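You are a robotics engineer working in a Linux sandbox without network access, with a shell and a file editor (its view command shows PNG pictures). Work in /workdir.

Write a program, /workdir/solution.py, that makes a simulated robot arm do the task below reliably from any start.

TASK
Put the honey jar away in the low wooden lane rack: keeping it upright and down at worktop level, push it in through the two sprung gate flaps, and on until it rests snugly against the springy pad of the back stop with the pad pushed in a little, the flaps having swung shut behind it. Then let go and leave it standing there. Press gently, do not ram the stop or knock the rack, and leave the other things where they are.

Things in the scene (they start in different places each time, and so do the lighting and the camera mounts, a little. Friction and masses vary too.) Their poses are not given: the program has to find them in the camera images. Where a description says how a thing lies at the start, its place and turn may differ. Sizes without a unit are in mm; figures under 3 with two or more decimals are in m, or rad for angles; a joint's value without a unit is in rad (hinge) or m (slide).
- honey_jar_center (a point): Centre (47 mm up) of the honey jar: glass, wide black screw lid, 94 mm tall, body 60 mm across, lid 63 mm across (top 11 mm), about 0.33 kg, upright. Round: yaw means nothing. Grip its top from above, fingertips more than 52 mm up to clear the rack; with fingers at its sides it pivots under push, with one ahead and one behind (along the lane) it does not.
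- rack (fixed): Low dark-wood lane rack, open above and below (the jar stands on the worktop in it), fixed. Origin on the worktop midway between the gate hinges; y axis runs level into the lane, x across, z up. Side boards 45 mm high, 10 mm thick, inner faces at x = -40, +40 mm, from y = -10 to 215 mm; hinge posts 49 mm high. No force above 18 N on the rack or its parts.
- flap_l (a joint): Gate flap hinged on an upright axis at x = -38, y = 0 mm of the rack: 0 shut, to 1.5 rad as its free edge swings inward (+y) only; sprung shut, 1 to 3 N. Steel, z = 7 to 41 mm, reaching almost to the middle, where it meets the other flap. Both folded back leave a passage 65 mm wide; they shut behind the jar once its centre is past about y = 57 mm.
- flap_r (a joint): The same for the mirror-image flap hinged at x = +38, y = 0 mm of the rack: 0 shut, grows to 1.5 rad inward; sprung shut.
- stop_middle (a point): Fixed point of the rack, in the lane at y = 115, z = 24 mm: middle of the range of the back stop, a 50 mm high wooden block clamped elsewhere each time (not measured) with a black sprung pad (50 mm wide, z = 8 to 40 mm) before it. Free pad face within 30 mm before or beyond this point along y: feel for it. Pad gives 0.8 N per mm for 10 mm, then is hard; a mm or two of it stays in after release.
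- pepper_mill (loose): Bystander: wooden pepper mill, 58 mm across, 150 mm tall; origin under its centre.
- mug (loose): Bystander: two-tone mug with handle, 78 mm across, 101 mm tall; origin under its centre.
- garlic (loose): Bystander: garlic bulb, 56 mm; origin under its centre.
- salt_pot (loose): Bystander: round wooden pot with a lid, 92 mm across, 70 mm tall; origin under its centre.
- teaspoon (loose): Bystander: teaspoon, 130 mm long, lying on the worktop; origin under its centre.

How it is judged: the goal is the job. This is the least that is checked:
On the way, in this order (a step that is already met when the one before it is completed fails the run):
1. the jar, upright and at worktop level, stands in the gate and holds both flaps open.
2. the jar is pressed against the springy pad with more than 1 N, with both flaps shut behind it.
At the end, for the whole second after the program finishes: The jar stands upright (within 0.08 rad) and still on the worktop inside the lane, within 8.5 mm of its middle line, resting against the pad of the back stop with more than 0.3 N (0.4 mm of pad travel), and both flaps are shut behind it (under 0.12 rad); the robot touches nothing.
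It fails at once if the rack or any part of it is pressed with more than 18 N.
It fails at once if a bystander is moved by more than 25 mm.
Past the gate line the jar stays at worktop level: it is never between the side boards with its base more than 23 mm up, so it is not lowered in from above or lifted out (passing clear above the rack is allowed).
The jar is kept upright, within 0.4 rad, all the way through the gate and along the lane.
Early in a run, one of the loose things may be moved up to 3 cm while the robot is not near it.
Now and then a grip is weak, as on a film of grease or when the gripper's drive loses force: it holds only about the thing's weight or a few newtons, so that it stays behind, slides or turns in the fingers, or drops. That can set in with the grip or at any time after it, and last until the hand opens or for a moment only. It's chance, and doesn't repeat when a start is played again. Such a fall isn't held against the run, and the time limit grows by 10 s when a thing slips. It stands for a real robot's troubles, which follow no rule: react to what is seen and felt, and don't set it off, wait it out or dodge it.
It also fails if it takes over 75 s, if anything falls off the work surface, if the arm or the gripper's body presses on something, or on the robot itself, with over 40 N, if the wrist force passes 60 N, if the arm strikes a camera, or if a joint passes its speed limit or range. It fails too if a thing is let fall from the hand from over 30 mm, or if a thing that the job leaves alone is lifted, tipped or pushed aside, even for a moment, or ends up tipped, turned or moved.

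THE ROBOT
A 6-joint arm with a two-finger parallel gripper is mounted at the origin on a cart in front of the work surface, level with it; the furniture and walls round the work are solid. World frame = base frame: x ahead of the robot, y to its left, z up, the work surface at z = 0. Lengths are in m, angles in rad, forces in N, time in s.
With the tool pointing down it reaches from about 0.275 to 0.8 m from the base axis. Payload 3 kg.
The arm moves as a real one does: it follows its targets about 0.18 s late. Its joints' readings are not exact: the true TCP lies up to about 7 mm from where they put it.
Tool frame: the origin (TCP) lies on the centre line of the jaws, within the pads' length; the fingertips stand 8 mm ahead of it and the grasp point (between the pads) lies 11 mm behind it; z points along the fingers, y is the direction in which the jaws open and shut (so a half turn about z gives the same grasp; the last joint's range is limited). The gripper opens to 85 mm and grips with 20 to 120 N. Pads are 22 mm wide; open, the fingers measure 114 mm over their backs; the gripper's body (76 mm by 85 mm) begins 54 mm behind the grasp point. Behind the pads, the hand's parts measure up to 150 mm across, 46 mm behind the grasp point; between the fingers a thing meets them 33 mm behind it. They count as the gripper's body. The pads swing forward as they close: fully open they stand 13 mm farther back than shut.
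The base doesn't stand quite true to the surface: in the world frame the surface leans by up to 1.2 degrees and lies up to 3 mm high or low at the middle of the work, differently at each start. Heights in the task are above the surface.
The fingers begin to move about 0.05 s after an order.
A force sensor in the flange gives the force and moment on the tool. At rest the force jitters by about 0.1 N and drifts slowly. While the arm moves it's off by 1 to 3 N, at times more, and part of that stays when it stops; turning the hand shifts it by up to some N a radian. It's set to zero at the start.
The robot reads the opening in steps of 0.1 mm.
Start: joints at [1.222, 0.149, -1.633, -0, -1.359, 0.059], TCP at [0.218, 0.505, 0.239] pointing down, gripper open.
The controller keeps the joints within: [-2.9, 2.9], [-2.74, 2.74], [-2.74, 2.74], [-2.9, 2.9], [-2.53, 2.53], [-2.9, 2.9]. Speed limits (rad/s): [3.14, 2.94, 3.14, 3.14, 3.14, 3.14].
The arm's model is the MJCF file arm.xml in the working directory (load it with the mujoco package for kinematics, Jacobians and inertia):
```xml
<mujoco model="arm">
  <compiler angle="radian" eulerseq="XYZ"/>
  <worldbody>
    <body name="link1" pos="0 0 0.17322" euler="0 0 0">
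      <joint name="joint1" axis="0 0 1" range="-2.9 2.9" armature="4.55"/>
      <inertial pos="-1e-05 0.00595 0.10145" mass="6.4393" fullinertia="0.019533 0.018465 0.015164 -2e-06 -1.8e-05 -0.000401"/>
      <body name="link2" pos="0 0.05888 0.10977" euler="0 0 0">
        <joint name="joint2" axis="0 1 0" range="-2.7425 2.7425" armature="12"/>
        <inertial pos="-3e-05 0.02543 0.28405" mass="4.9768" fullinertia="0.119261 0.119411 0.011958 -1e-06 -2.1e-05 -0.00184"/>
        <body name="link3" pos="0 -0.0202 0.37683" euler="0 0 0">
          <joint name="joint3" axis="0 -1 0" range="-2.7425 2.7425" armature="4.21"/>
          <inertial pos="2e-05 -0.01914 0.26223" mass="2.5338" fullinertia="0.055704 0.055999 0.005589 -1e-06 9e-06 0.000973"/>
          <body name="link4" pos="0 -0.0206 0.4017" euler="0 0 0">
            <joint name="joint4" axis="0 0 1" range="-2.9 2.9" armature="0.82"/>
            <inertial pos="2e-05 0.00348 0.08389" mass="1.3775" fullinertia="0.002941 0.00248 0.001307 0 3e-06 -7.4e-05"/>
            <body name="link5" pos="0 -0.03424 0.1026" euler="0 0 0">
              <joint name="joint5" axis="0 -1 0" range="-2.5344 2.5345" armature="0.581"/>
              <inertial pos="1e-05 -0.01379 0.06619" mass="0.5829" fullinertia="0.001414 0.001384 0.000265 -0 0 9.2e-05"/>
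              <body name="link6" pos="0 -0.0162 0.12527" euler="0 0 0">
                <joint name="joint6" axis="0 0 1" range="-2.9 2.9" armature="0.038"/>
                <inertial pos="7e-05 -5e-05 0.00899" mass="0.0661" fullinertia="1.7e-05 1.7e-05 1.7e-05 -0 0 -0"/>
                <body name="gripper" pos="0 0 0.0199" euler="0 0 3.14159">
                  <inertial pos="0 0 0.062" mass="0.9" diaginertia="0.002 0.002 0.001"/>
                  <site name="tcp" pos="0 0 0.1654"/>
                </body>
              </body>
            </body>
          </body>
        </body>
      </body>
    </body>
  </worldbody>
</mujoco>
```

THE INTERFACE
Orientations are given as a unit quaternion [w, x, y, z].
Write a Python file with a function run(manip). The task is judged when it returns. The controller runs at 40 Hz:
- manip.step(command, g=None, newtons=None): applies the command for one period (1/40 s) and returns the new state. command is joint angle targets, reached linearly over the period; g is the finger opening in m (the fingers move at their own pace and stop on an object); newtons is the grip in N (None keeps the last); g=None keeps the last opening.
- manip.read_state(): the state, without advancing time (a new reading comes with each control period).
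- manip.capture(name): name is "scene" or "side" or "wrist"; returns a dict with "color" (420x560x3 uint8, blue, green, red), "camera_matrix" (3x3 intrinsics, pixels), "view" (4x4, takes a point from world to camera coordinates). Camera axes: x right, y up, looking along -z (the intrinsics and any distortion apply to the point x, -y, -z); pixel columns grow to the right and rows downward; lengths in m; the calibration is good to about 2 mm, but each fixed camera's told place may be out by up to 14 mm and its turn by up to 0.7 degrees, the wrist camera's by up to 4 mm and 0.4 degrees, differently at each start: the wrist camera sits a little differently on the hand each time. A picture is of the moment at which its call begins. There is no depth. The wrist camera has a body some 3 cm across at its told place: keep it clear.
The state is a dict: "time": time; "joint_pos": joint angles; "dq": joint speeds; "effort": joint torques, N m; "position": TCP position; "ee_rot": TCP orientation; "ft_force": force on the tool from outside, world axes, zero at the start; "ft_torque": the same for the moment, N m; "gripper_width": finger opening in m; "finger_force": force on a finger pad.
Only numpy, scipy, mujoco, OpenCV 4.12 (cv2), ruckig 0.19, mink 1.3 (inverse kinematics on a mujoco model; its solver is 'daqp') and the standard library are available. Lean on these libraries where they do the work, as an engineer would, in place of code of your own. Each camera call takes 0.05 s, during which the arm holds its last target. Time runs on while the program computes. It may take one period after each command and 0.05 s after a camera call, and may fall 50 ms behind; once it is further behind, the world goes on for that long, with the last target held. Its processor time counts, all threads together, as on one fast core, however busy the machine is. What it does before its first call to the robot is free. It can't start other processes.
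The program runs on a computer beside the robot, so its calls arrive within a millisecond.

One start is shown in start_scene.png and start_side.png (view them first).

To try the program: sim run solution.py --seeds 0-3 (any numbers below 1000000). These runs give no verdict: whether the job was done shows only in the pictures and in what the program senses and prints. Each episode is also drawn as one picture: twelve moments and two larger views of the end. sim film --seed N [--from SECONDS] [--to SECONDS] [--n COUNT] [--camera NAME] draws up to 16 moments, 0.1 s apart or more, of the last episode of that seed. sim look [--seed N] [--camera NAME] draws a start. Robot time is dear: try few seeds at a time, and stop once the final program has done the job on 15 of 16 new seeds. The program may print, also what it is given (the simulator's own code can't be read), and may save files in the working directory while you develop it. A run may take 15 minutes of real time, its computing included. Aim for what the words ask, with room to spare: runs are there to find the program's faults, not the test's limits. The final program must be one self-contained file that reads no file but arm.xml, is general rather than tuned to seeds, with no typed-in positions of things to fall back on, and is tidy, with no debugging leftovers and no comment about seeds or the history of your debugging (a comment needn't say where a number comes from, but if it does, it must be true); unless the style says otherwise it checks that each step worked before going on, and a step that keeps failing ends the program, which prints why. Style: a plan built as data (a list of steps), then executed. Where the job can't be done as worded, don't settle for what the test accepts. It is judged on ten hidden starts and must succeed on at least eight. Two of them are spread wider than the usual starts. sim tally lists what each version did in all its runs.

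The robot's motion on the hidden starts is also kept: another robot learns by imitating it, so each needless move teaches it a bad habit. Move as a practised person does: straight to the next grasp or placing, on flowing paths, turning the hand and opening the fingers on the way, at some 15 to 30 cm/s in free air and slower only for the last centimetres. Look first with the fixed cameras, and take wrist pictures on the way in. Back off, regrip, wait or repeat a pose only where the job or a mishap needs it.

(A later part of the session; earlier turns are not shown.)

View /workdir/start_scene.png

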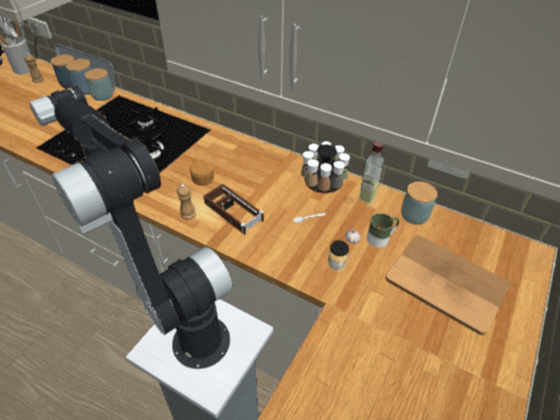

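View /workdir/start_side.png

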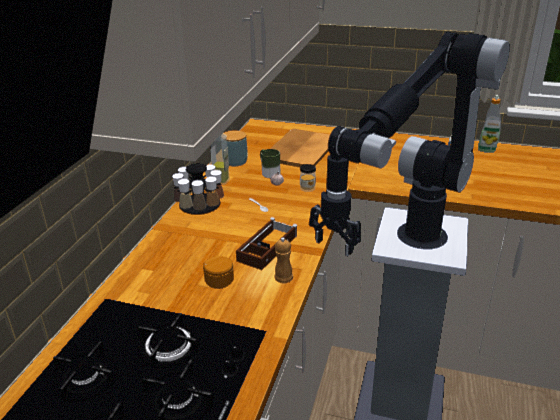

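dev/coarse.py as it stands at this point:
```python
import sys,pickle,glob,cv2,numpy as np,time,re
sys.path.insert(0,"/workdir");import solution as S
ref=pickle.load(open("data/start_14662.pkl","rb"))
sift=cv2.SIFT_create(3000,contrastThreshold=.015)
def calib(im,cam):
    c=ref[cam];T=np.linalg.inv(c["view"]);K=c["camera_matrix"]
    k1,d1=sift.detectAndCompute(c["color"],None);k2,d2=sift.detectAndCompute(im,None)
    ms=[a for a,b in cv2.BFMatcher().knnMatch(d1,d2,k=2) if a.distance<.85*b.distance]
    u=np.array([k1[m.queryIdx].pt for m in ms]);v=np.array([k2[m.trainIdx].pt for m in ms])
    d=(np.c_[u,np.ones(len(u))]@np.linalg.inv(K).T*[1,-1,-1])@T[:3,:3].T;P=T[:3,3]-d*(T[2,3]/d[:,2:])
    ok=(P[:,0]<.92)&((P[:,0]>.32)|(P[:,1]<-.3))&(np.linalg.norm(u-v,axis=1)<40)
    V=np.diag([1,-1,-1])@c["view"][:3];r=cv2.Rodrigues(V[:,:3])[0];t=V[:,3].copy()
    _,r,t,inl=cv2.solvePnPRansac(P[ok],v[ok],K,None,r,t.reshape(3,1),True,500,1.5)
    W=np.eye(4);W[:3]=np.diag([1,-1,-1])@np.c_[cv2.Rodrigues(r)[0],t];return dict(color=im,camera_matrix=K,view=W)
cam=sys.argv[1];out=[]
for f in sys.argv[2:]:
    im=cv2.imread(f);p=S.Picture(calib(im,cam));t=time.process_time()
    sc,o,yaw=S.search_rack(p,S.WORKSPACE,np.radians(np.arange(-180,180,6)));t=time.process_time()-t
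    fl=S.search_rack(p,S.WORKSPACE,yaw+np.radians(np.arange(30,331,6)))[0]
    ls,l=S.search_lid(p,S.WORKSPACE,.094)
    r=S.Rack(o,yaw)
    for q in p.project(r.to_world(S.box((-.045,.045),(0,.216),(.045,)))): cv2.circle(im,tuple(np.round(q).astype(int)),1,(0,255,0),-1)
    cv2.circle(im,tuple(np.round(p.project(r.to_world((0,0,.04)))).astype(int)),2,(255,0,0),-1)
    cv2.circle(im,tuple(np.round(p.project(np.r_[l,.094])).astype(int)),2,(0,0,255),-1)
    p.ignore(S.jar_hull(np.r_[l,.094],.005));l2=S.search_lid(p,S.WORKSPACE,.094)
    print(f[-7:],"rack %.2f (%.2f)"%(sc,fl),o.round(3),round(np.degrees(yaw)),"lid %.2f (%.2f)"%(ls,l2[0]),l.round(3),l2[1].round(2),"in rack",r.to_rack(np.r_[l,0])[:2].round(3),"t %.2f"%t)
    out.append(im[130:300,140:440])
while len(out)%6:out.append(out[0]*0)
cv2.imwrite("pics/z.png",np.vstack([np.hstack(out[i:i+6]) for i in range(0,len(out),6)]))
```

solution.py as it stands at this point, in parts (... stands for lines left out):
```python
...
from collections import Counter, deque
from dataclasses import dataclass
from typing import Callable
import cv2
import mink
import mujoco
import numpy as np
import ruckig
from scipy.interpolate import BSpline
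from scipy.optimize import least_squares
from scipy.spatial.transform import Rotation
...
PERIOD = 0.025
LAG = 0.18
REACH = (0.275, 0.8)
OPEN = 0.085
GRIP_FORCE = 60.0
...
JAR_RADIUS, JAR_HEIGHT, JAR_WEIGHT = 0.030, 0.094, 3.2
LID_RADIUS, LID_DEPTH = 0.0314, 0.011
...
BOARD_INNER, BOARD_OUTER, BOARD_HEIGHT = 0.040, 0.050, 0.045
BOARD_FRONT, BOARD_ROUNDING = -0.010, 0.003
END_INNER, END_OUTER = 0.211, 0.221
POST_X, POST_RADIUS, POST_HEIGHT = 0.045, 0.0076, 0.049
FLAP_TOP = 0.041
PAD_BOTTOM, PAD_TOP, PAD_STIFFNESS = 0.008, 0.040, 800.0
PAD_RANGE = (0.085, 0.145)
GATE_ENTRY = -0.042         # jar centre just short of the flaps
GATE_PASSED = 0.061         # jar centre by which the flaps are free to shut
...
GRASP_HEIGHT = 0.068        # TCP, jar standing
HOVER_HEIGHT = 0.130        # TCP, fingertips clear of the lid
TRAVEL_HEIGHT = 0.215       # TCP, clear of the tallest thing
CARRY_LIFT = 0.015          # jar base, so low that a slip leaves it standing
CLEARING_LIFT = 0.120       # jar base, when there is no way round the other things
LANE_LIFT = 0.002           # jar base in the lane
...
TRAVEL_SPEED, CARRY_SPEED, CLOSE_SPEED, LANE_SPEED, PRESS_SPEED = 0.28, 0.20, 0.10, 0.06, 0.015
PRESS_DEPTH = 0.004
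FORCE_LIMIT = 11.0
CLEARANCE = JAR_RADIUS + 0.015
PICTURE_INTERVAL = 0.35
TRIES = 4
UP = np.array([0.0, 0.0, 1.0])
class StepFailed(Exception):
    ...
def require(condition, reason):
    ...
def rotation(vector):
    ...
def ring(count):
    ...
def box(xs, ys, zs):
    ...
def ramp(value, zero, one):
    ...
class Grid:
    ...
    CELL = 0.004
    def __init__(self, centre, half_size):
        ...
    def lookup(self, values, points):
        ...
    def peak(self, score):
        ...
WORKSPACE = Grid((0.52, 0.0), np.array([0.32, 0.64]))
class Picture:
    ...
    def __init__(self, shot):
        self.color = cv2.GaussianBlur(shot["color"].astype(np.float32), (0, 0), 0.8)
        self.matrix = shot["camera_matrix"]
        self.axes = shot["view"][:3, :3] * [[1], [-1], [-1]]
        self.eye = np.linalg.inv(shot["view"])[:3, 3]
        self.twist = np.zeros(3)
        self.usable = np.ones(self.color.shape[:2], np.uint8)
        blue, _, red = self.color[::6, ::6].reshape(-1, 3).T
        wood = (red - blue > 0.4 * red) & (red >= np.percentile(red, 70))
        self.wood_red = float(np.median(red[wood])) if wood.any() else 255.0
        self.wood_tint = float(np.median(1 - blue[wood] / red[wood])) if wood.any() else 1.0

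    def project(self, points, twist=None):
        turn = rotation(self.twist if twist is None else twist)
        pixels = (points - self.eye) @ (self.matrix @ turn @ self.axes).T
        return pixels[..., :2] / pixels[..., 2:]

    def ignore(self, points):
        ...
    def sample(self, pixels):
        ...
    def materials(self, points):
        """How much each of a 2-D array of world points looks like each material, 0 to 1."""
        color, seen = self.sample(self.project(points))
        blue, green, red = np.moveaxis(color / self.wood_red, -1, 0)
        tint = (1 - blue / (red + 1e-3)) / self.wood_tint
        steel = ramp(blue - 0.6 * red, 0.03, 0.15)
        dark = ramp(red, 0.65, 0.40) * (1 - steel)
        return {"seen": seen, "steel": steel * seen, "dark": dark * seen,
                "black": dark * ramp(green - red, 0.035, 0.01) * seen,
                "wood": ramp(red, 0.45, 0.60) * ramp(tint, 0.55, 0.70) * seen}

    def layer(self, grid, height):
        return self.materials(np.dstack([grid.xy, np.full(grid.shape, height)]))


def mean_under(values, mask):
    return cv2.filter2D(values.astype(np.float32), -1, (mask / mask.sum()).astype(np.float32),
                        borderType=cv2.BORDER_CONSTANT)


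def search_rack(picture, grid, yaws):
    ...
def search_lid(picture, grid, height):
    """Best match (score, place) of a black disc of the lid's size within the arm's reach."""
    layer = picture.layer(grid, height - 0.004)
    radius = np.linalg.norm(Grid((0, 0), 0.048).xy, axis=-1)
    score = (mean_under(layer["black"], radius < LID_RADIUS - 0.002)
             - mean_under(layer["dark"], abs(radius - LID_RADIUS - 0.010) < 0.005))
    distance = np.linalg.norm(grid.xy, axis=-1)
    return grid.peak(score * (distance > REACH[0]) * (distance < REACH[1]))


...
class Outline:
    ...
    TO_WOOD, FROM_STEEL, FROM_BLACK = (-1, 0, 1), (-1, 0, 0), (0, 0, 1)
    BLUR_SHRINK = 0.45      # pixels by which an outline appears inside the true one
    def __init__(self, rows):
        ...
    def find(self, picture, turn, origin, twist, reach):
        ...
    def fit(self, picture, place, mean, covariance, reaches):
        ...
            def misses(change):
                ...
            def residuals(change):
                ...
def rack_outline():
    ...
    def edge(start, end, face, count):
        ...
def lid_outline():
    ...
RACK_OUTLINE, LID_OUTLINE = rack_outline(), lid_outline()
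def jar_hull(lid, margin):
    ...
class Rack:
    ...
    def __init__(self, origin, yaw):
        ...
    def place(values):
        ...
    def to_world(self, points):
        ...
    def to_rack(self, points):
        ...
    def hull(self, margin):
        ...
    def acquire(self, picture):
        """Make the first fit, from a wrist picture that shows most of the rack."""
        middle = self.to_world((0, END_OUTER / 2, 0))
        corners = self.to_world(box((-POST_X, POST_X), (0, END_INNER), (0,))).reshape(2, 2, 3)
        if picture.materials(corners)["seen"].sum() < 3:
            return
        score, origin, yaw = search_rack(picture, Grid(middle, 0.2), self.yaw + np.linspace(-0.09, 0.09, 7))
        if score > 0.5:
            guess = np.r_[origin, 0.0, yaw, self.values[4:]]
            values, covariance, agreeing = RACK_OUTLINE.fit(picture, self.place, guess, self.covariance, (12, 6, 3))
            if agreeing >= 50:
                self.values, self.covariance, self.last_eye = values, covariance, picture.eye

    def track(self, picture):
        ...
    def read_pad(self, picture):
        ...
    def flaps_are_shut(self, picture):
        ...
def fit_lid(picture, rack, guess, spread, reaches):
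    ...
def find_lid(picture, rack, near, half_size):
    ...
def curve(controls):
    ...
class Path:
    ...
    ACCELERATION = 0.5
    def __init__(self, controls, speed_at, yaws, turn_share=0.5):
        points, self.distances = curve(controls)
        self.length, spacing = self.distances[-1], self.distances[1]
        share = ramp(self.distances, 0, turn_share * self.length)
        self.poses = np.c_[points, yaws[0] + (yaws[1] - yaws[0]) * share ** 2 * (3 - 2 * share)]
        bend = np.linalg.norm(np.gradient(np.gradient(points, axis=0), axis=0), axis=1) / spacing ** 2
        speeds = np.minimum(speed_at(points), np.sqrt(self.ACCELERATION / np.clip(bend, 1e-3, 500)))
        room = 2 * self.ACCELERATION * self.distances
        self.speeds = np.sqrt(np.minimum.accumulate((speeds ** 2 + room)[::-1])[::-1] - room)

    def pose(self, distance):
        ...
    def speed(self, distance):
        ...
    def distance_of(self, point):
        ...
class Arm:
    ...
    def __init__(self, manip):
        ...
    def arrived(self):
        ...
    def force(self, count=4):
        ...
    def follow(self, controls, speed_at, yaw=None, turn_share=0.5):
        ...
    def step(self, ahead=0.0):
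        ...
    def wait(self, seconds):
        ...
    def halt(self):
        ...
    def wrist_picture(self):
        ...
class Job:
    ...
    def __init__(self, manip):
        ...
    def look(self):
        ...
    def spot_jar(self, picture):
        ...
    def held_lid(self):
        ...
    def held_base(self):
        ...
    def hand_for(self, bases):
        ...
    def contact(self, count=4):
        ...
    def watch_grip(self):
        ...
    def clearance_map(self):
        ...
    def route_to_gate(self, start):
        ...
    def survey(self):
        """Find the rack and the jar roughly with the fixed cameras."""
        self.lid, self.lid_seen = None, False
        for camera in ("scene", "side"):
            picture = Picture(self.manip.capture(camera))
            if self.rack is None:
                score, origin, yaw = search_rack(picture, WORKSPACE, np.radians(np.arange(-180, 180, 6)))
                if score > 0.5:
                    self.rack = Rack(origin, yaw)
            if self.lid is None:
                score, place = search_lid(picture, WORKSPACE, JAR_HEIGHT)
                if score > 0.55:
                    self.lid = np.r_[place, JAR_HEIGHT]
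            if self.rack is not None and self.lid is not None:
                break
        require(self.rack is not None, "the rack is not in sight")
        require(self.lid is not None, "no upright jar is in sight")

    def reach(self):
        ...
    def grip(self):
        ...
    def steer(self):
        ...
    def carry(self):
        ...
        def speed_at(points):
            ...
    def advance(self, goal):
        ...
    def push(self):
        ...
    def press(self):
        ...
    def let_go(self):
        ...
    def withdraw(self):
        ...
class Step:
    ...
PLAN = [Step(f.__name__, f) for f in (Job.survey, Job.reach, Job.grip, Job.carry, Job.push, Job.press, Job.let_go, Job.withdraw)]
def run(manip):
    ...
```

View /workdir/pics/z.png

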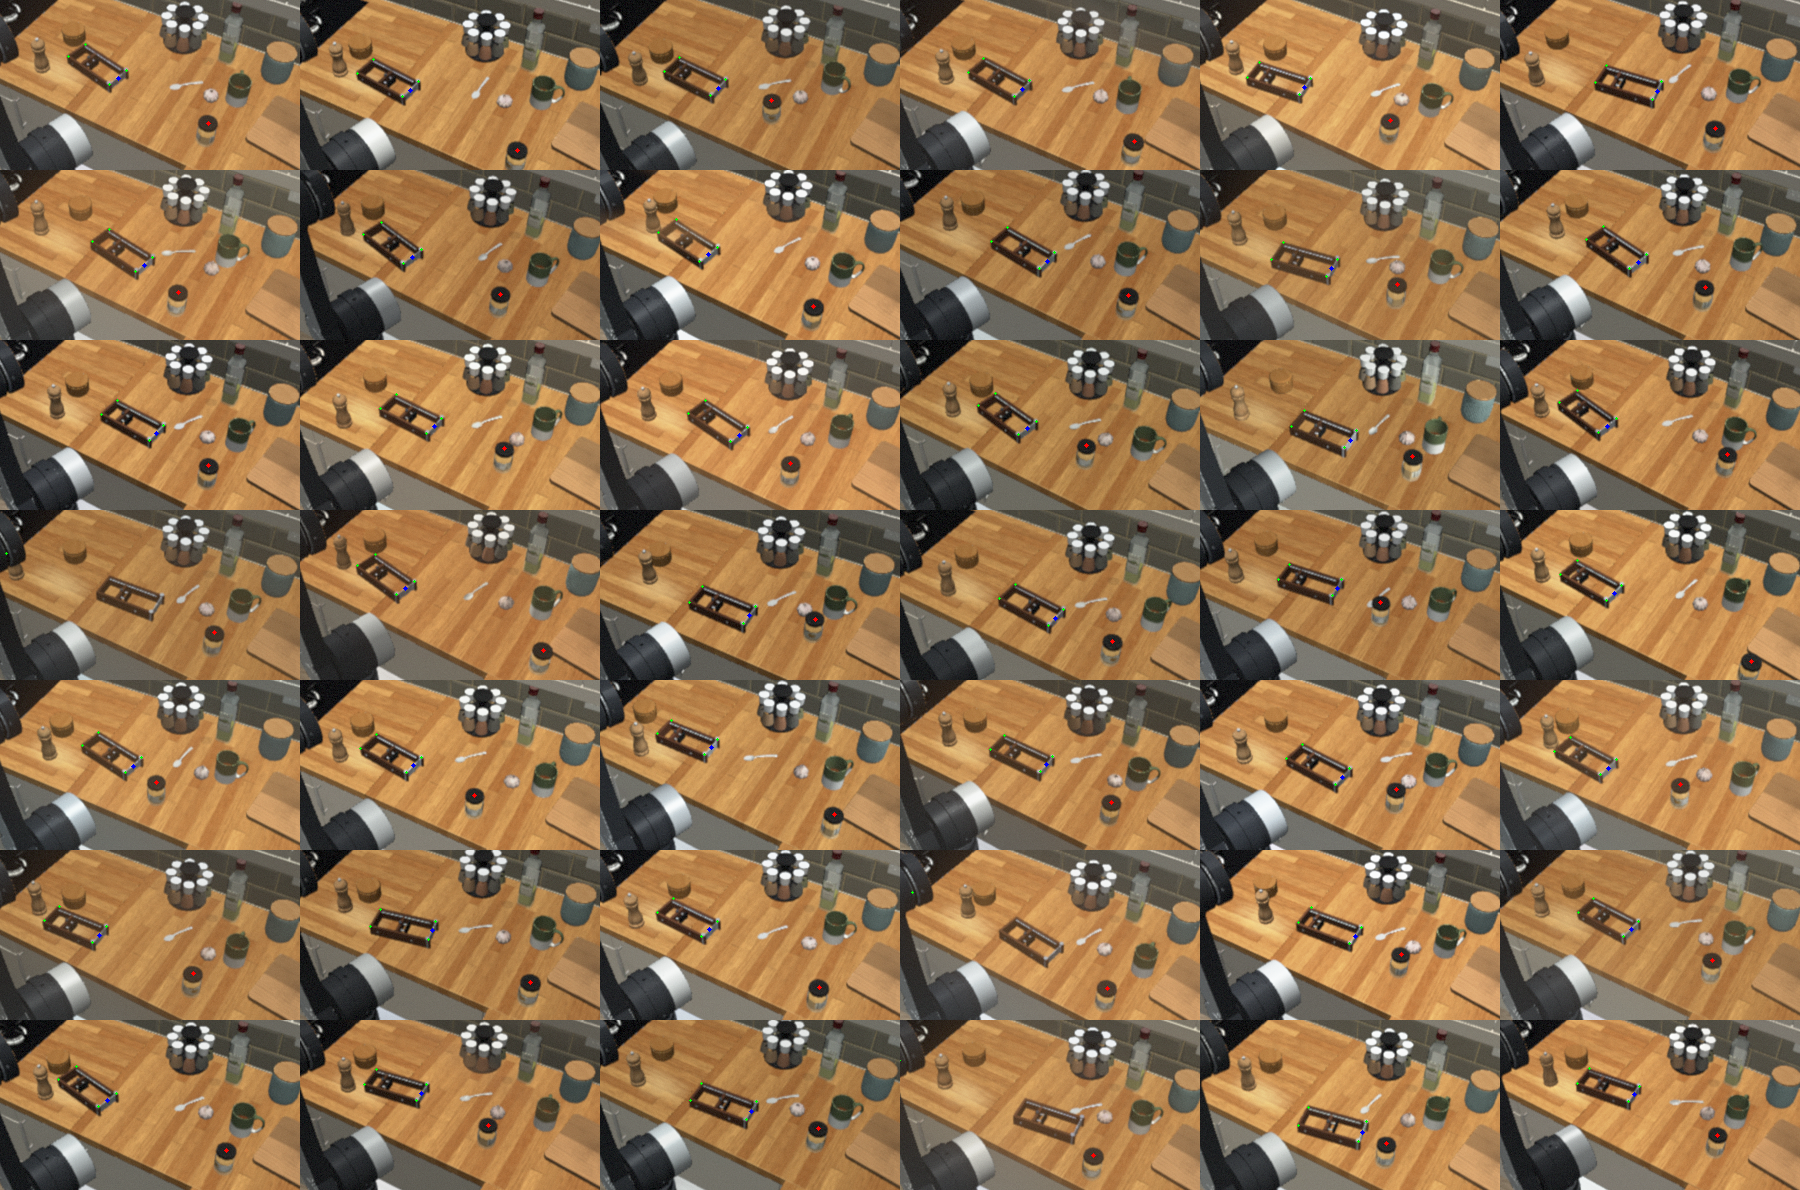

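```bash
cd /workdir; python - <<'E'
import cv2,numpy as np
ims=[]
for i in (44,23,13,42,6,11):
    im=cv2.imread(f"pics/look_{i}.png");c=cv2.GaussianBlur(im[150:300,170:420].astype(np.float32),(0,0),.8)
    b,g,r=cv2.split(c);w=np.median(r);d=np.median(r-b);print(i,w,d)
    f=lambda x:cv2.cvtColor(np.clip(x*255,0,255).astype(np.uint8),cv2.COLOR_GRAY2BGR)
    ims.append(np.hstack([c.astype(np.uint8),f((r-b)/d*.8),f(r/w*.8),f(.5+(g-(r+b)/2)/w*6)]))
cv2.imwrite("pics/z.png",cv2.resize(np.vstack(ims),None,fx=1.8,fy=1.8))
E
```

View /workdir/pics/z.png

```text
44 178.66745 103.96306
23 163.66754 96.49402
13 192.5992 114.873215
42 174.54285 105.32134
6 179.81888 107.710014
11 183.02666 110.11488
```

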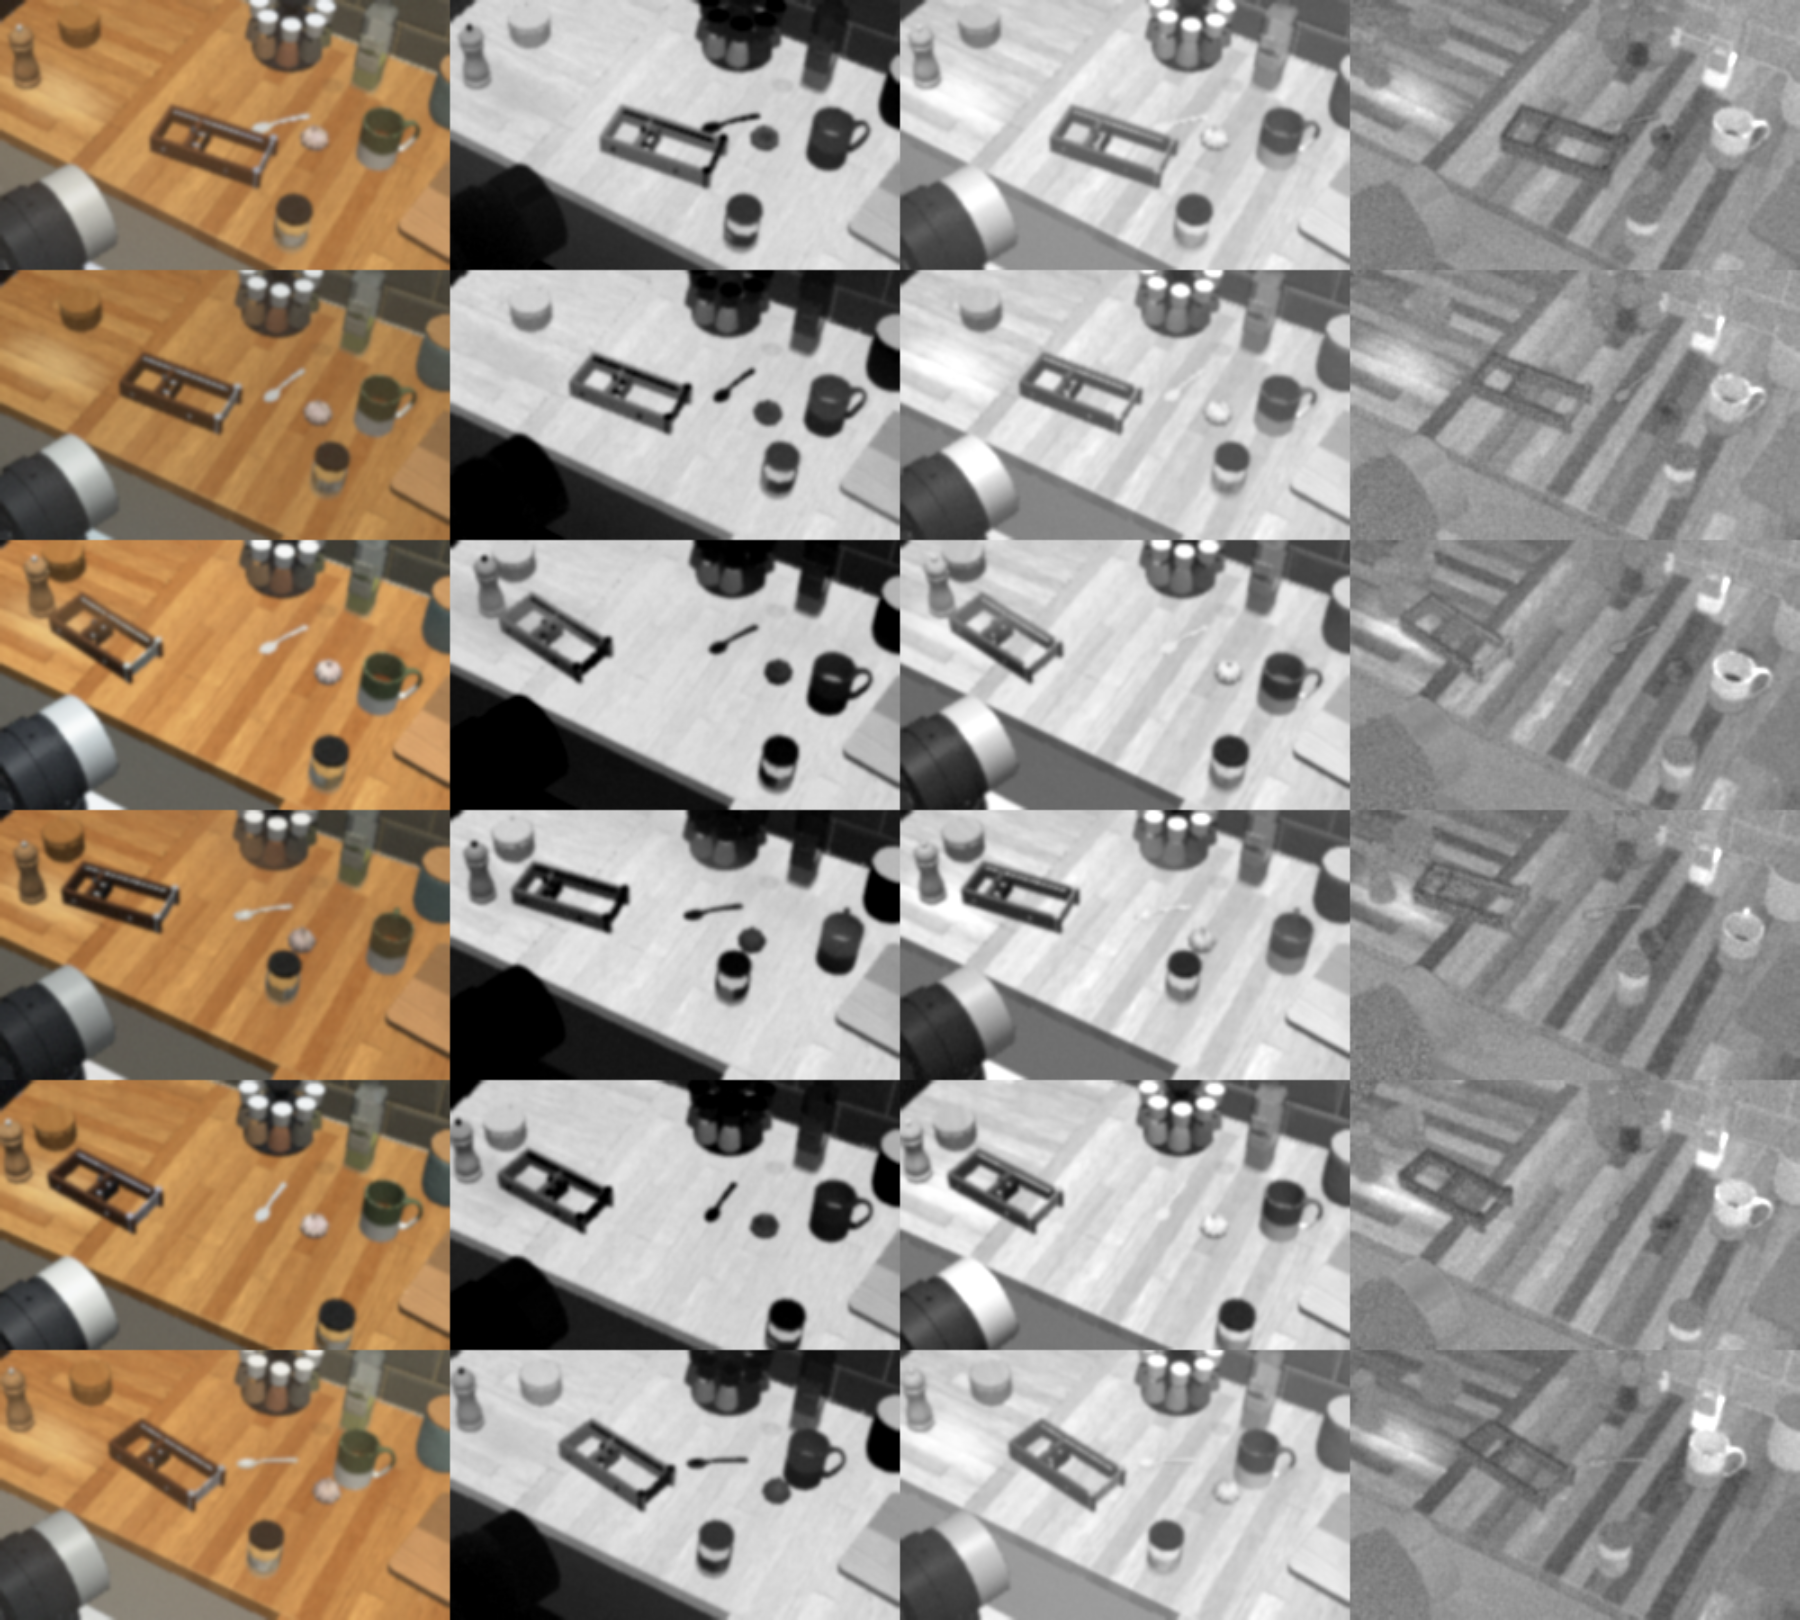

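```bash
cd /workdir; python - <<'E'
s=open("solution.py").read()
a=s.index("        blue, _, red = self.color[::6");b=s.index("    def project")
s=s[:a]+'''        blue, _, red = self.color[::6, ::6].reshape(-1, 3).T
        wood = red - blue >= 0.75 * np.percentile(red - blue, 95)
        self.wood_red, self.wood_warmth = np.median(red[wood]), np.median((red - blue)[wood])

'''+s[b:]
a=s.index("        tint = (1 - blue");b=s.index("    def layer")
s=s[:a]+'''        warmth = (red - blue) * self.wood_red / self.wood_warmth
        dark = ramp(red, 0.70, 0.50)
        looks = {"wood": ramp(warmth, 0.55, 0.85), "steel": ramp(blue - 0.6 * red, 0.03, 0.15), "dark": dark,
                 "black": dark * ramp(warmth, 0.6, 0.4) * ramp(green - (red + blue) / 2, 0.035, 0.015)}
        return {"seen": seen} | {name: look * seen for name, look in looks.items()}

'''+s[b:]
a=s.index("def mean_under");b=s.index("# ---",a)
s=s[:a]+'''def share(mask):
    return (mask / mask.sum()).astype(np.float32)


def correlate(values, kernel):
    return cv2.filter2D(values.astype(np.float32), -1, kernel, borderType=cv2.BORDER_CONSTANT)


def search_rack(picture, grid, yaws):
    """Best match (score, origin, yaw) of a frame on the wood, either way round, steel at its gate."""
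    layers = [picture.layer(grid, z) for z in (0.008, 0.024, 0.040)]
    wood = np.max([layer["wood"] for layer in layers], axis=0)
    solid = layers[1]["seen"] * (0.5 - wood)
    half_length = (END_OUTER - BOARD_FRONT) / 2
    offsets = Grid((0, 0), 0.14).xy
    matches = []
    for yaw in yaws:
        x, y = abs(np.moveaxis(offsets @ rotation(yaw * UP)[:2, :2], -1, 0))
        beyond = np.maximum(x - BOARD_OUTER, y - half_length)
        kernel = (share(abs(beyond + 0.006) < 0.005) - 0.6 * share(abs(beyond - 0.014) < 0.006)
                  - 0.4 * share((beyond < -0.022) & (y > 0.04)))
        matches.append((*grid.peak(correlate(solid, kernel)), yaw))
    score, middle, yaw = max(matches, key=lambda match: match[0])

    def with_gate(yaw):
        turn = rotation(yaw * UP)
        origin = np.r_[middle, 0] - turn @ (0, half_length + BOARD_FRONT, 0)
        x, y = np.meshgrid(np.linspace(-POST_X, POST_X, 19), np.linspace(-0.01, 0.01, 9))
        gate = np.dstack([x, y, np.full_like(x, FLAP_TOP)]) @ turn.T + origin
        return picture.materials(gate)["steel"].max(axis=0).mean(), origin[:2], yaw

    return score, *max(with_gate(yaw), with_gate(yaw + np.pi), key=lambda end: end[0])[1:]


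def search_lid(picture, grid, height):
    """Best match (score, place) of a lone black disc of the lid's size within the arm's reach."""
    layer = picture.layer(grid, height - 0.004)
    x, y = np.moveaxis(Grid((0, 0), 0.048).xy, -1, 0)
    radius = np.hypot(x, y)
    border = abs(radius - LID_RADIUS - 0.010) < 0.005
    score = (correlate(layer["black"], share(radius < LID_RADIUS - 0.002))
             - correlate(layer["dark"], share(border)))
    distance = np.linalg.norm(grid.xy, axis=-1)
    return grid.peak(score * (distance > REACH[0]) * (distance < REACH[1]))


'''+s[b:]
s=s.replace("share = ramp(self.distances","turned = ramp(self.distances").replace("share ** 2 * (3 - 2 * share)","turned ** 2 * (3 - 2 * turned)")
s=s.replace("np.arange(-180, 180, 6)","np.arange(-90, 90, 4)")
s=s.replace('''    x, y = np.moveaxis(Grid((0, 0), 0.048).xy, -1, 0)
    radius = np.hypot(x, y)
''','''    radius = np.linalg.norm(Grid((0, 0), 0.048).xy, axis=-1)
''')
s=s.replace('''            guess = np.r_[origin, 0.0, yaw, self.values[4:]]''','''            guess = np.r_[origin, 0.0, yaw, self.values[4:]]''')
open("solution.py","w").write(s)
s=open("dev/coarse.py").read()
s=s.replace("np.arange(-180,180,6)","np.arange(-90,90,4)").replace("np.arange(30,331,6)","np.arange(30,151,6)")
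s=s.replace("    ls,l=","    p.ignore(S.Rack(o,yaw).hull(0));ls,l=")
open("dev/coarse.py","w").write(s)
E
python dev/coarse.py scene $(for i in $(seq 5 46); do echo pics/look_$i.png; done); for s in 4 12 22 33 39 43 27 44 40 24 14 10; do sim look --seed $s --camera side >/dev/null; done; python dev/coarse.py side $(for i in $(seq 47 58); do echo pics/look_$i.png; done)
```

```text
k_5.png rack 0.82 (0.31) [0.506 0.12 ] -10 lid 0.99 (0.45) [ 0.436 -0.268] [ 0.74 -0.07] in rack [-0.001 -0.394] t 0.12
k_6.png rack 0.91 (0.34) [0.477 0.143] -6 lid 1.00 (0.51) [ 0.372 -0.308] [0.22 0.61] in rack [-0.057 -0.46 ] t 0.12
k_7.png rack 0.71 (0.29) [0.481 0.111] -6 lid 0.98 (0.50) [ 0.472 -0.108] [0.36 0.36] in rack [ 0.014 -0.219] t 0.11
k_8.png rack 0.87 (0.36) [0.486 0.08 ] -10 lid 0.97 (0.47) [ 0.412 -0.368] [0.22 0.43] in rack [ 0.005 -0.454] t 0.11
k_9.png rack 0.80 (0.31) [0.463 0.147] 6 lid 0.98 (0.45) [ 0.432 -0.208] [0.22 0.42] in rack [-0.068 -0.35 ] t 0.11
_10.png rack 0.85 (0.30) [ 0.511 -0.041] 6 lid 0.99 (0.47) [ 0.416 -0.296] [0.34 0.34] in rack [-0.121 -0.244] t 0.12
_11.png rack 0.86 (0.36) [ 0.486 -0.004] -10 lid 0.98 (0.55) [ 0.392 -0.184] [ 0.77 -0.06] in rack [-0.061 -0.194] t 0.12
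_12.png rack 0.90 (0.35) [0.446 0.138] -14 lid 1.00 (0.48) [ 0.42  -0.228] [0.22 0.61] in rack [ 0.063 -0.361] t 0.12
_13.png rack 0.88 (0.42) [0.446 0.128] -10 lid 0.99 (0.69) [ 0.384 -0.3  ] [ 0.23 -0.24] in rack [ 0.014 -0.432] t 0.11
_14.png rack 0.90 (0.33) [ 0.485 -0.017] -6 lid 0.99 (0.48) [ 0.448 -0.332] [0.22 0.47] in rack [-0.004 -0.317] t 0.12
_15.png rack 0.83 (0.33) [0.467 0.039] 6 lid 0.97 (0.56) [ 0.468 -0.212] [0.22 0.61] in rack [-0.025 -0.25 ] t 0.12
_16.png rack 0.87 (0.34) [0.478 0.018] -14 lid 0.98 (0.47) [ 0.448 -0.252] [0.23 0.62] in rack [ 0.036 -0.269] t 0.12
_17.png rack 0.86 (0.32) [ 0.501 -0.033] -6 lid 0.99 (0.68) [ 0.42  -0.272] [ 0.23 -0.24] in rack [-0.056 -0.246] t 0.12
_18.png rack 0.90 (0.35) [0.497 0.055] -6 lid 0.98 (0.49) [ 0.48  -0.224] [0.23 0.62] in rack [ 0.012 -0.279] t 0.12
_19.png rack 0.69 (0.30) [0.482 0.038] -14 lid 0.99 (0.48) [ 0.416 -0.196] [0.22 0.62] in rack [-0.008 -0.243] t 0.12
_20.png rack 0.88 (0.36) [0.478 0.082] -14 lid 1.00 (0.48) [ 0.476 -0.16 ] [0.23 0.62] in rack [ 0.056 -0.235] t 0.11
_21.png rack 0.92 (0.37) [ 0.464 -0.033] -2 lid 0.98 (0.53) [ 0.46  -0.272] [0.22 0.42] in rack [ 0.004 -0.239] t 0.12
_22.png rack 0.83 (0.35) [0.446 0.152] -10 lid 0.89 (0.56) [ 0.508 -0.292] [ 0.23 -0.24] in rack [ 0.138 -0.427] t 0.11
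_23.png rack 0.89 (0.36) [ 0.504 -0.037] 2 lid 0.97 (0.46) [ 0.448 -0.28 ] [0.22 0.42] in rack [-0.064 -0.24 ] t 0.12
_24.png rack 0.81 (0.32) [0.458 0.156] -10 lid 0.97 (0.48) [ 0.42  -0.384] [0.22 0.62] in rack [ 0.057 -0.538] t 0.11
_25.png rack 0.89 (0.35) [ 0.46  -0.041] -2 lid 0.96 (0.59) [ 0.508 -0.26 ] [ 0.23 -0.24] in rack [ 0.055 -0.217] t 0.11
_26.png rack 0.91 (0.35) [ 0.473 -0.041] -6 lid 0.99 (0.48) [ 0.436 -0.268] [0.22 0.46] in rack [-0.013 -0.23 ] t 0.11
_27.png rack 0.82 (0.32) [0.524 0.055] 2 lid 0.99 (0.52) [ 0.496 -0.136] [ 0.74 -0.08] in rack [-0.034 -0.189] t 0.12
_28.png rack 0.75 (0.30) [0.469 0.119] -6 lid 0.94 (0.59) [ 0.4  -0.42] [ 0.23 -0.24] in rack [-0.012 -0.543] t 0.12
_29.png rack 0.88 (0.33) [0.502 0.054] -14 lid 0.98 (0.49) [ 0.428 -0.084] [ 0.23 -0.24] in rack [-0.039 -0.152] t 0.12
_30.png rack 0.91 (0.35) [0.485 0.119] -6 lid 0.99 (0.48) [ 0.424 -0.156] [0.22 0.44] in rack [-0.032 -0.28 ] t 0.12
_31.png rack 0.82 (0.32) [0.524 0.151] 2 lid 0.98 (0.52) [ 0.428 -0.372] [ 0.77 -0.07] in rack [-0.114 -0.519] t 0.11
_32.png rack 0.83 (0.31) [0.516 0.019] -2 lid 0.99 (0.53) [ 0.44  -0.272] [ 0.23 -0.24] in rack [-0.066 -0.293] t 0.12
_33.png rack 0.84 (0.29) [ 0.481 -0.013] -6 lid 1.00 (0.51) [ 0.476 -0.22 ] [0.22 0.62] in rack [ 0.017 -0.206] t 0.12
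_34.png rack 0.83 (0.36) [0.449 0.131] -6 lid 0.98 (0.51) [ 0.448 -0.156] [ 0.77 -0.07] in rack [ 0.029 -0.286] t 0.12
_35.png rack 0.89 (0.37) [0.452 0.179] 2 lid 0.97 (0.48) [ 0.428 -0.212] [0.22 0.62] in rack [-0.037 -0.389] t 0.12
_36.png rack 0.93 (0.35) [0.486 0.048] 10 lid 1.00 (0.48) [ 0.4   -0.352] [0.22 0.44] in rack [-0.154 -0.379] t 0.11
_37.png rack 0.80 (0.34) [0.472 0.131] -2 lid 0.99 (0.50) [ 0.38  -0.328] [0.22 0.47] in rack [-0.076 -0.462] t 0.11
_38.png rack 0.84 (0.35) [ 0.477 -0.025] -6 lid 0.97 (0.47) [ 0.392 -0.272] [0.22 0.43] in rack [-0.059 -0.255] t 0.11
_39.png rack 0.79 (0.32) [ 0.528 -0.005] 2 lid 0.98 (0.68) [ 0.484 -0.204] [ 0.23 -0.24] in rack [-0.051 -0.197] t 0.11
_40.png rack 0.84 (0.33) [0.501 0.087] -6 lid 0.98 (0.53) [ 0.468 -0.248] [0.23 0.62] in rack [ 0.002 -0.337] t 0.11
_41.png rack 0.79 (0.34) [0.462 0.166] -14 lid 1.00 (0.45) [ 0.428 -0.312] [0.23 0.61] in rack [ 0.082 -0.472] t 0.11
_42.png rack 0.82 (0.30) [0.523 0.111] 6 lid 0.95 (0.60) [ 0.46  -0.192] [ 0.23 -0.24] in rack [-0.094 -0.295] t 0.11
_43.png rack 0.92 (0.34) [ 0.476 -0.033] 2 lid 1.00 (0.49) [ 0.488 -0.28 ] [0.22 0.45] in rack [ 0.004 -0.247] t 0.12
_44.png rack 0.79 (0.32) [ 0.495 -0.109] 6 lid 0.99 (0.53) [ 0.38  -0.228] [ 0.77 -0.06] in rack [-0.127 -0.106] t 0.11
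_45.png rack 0.92 (0.37) [ 0.454 -0.08 ] 10 lid 1.00 (0.47) [ 0.416 -0.192] [0.22 0.41] in rack [-0.057 -0.104] t 0.11
_46.png rack 0.88 (0.36) [0.527 0.091] 6 lid 1.00 (0.48) [ 0.476 -0.272] [0.22 0.44] in rack [-0.089 -0.356] t 0.11
_47.png rack 0.71 (0.35) [0.49  0.108] -10 lid 0.52 (0.53) [ 0.224 -0.588] [ 0.3  -0.62] in rack [-0.141 -0.732] t 0.18
_48.png rack 0.80 (0.34) [0.434 0.116] -10 lid 0.70 (0.64) [0.444 0.468] [0.54 0.53] in rack [-0.051  0.348] t 0.13
_49.png rack 0.80 (0.30) [ 0.492 -0.045] 2 lid 0.73 (0.51) [ 0.228 -0.62 ] [ 0.22 -0.34] in rack [-0.284 -0.565] t 0.13
_50.png rack 0.72 (0.31) [0.433 0.119] -6 lid 0.87 (0.62) [ 0.436 -0.16 ] [0.44 0.48] in rack [ 0.032 -0.277] t 0.12
_51.png rack 0.75 (0.28) [0.489 0.079] -6 lid 0.78 (0.51) [ 0.456 -0.252] [ 0.23 -0.62] in rack [ 0.002 -0.333] t 0.12
_52.png rack 0.71 (0.28) [ 0.479 -0.117] 6 lid 0.53 (0.46) [ 0.22  -0.536] [ 0.35 -0.62] in rack [-0.301 -0.39 ] t 0.12
_53.png rack 0.73 (0.31) [0.453 0.107] -6 lid 0.67 (0.65) [0.384 0.492] [ 0.6  -0.12] in rack [-0.109  0.376] t 0.13
_54.png rack 0.69 (0.36) [ 0.446 -0.086] 14 lid 0.54 (0.48) [ 0.236 -0.576] [ 0.37 -0.62] in rack [-0.322 -0.424] t 0.13
_55.png rack 0.60 (0.30) [0.446 0.154] -14 lid 0.53 (0.52) [ 0.224 -0.592] [ 0.22 -0.31] in rack [-0.035 -0.777] t 0.12
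_56.png rack 0.70 (0.42) [ 0.448 -0.049] -2 lid 0.69 (0.54) [ 0.5   -0.268] [ 0.22 -0.56] in rack [ 0.059 -0.217] t 0.13
_57.png rack 0.73 (0.35) [0.462 0.028] 10 lid 0.74 (0.51) [ 0.452 -0.204] [ 0.22 -0.38] in rack [-0.05  -0.227] t 0.13
_58.png rack 0.85 (0.36) [ 0.47  -0.012] -10 lid 0.70 (0.61) [ 0.224 -0.612] [ 0.3  -0.61] in rack [-0.138 -0.634] t 0.13
```

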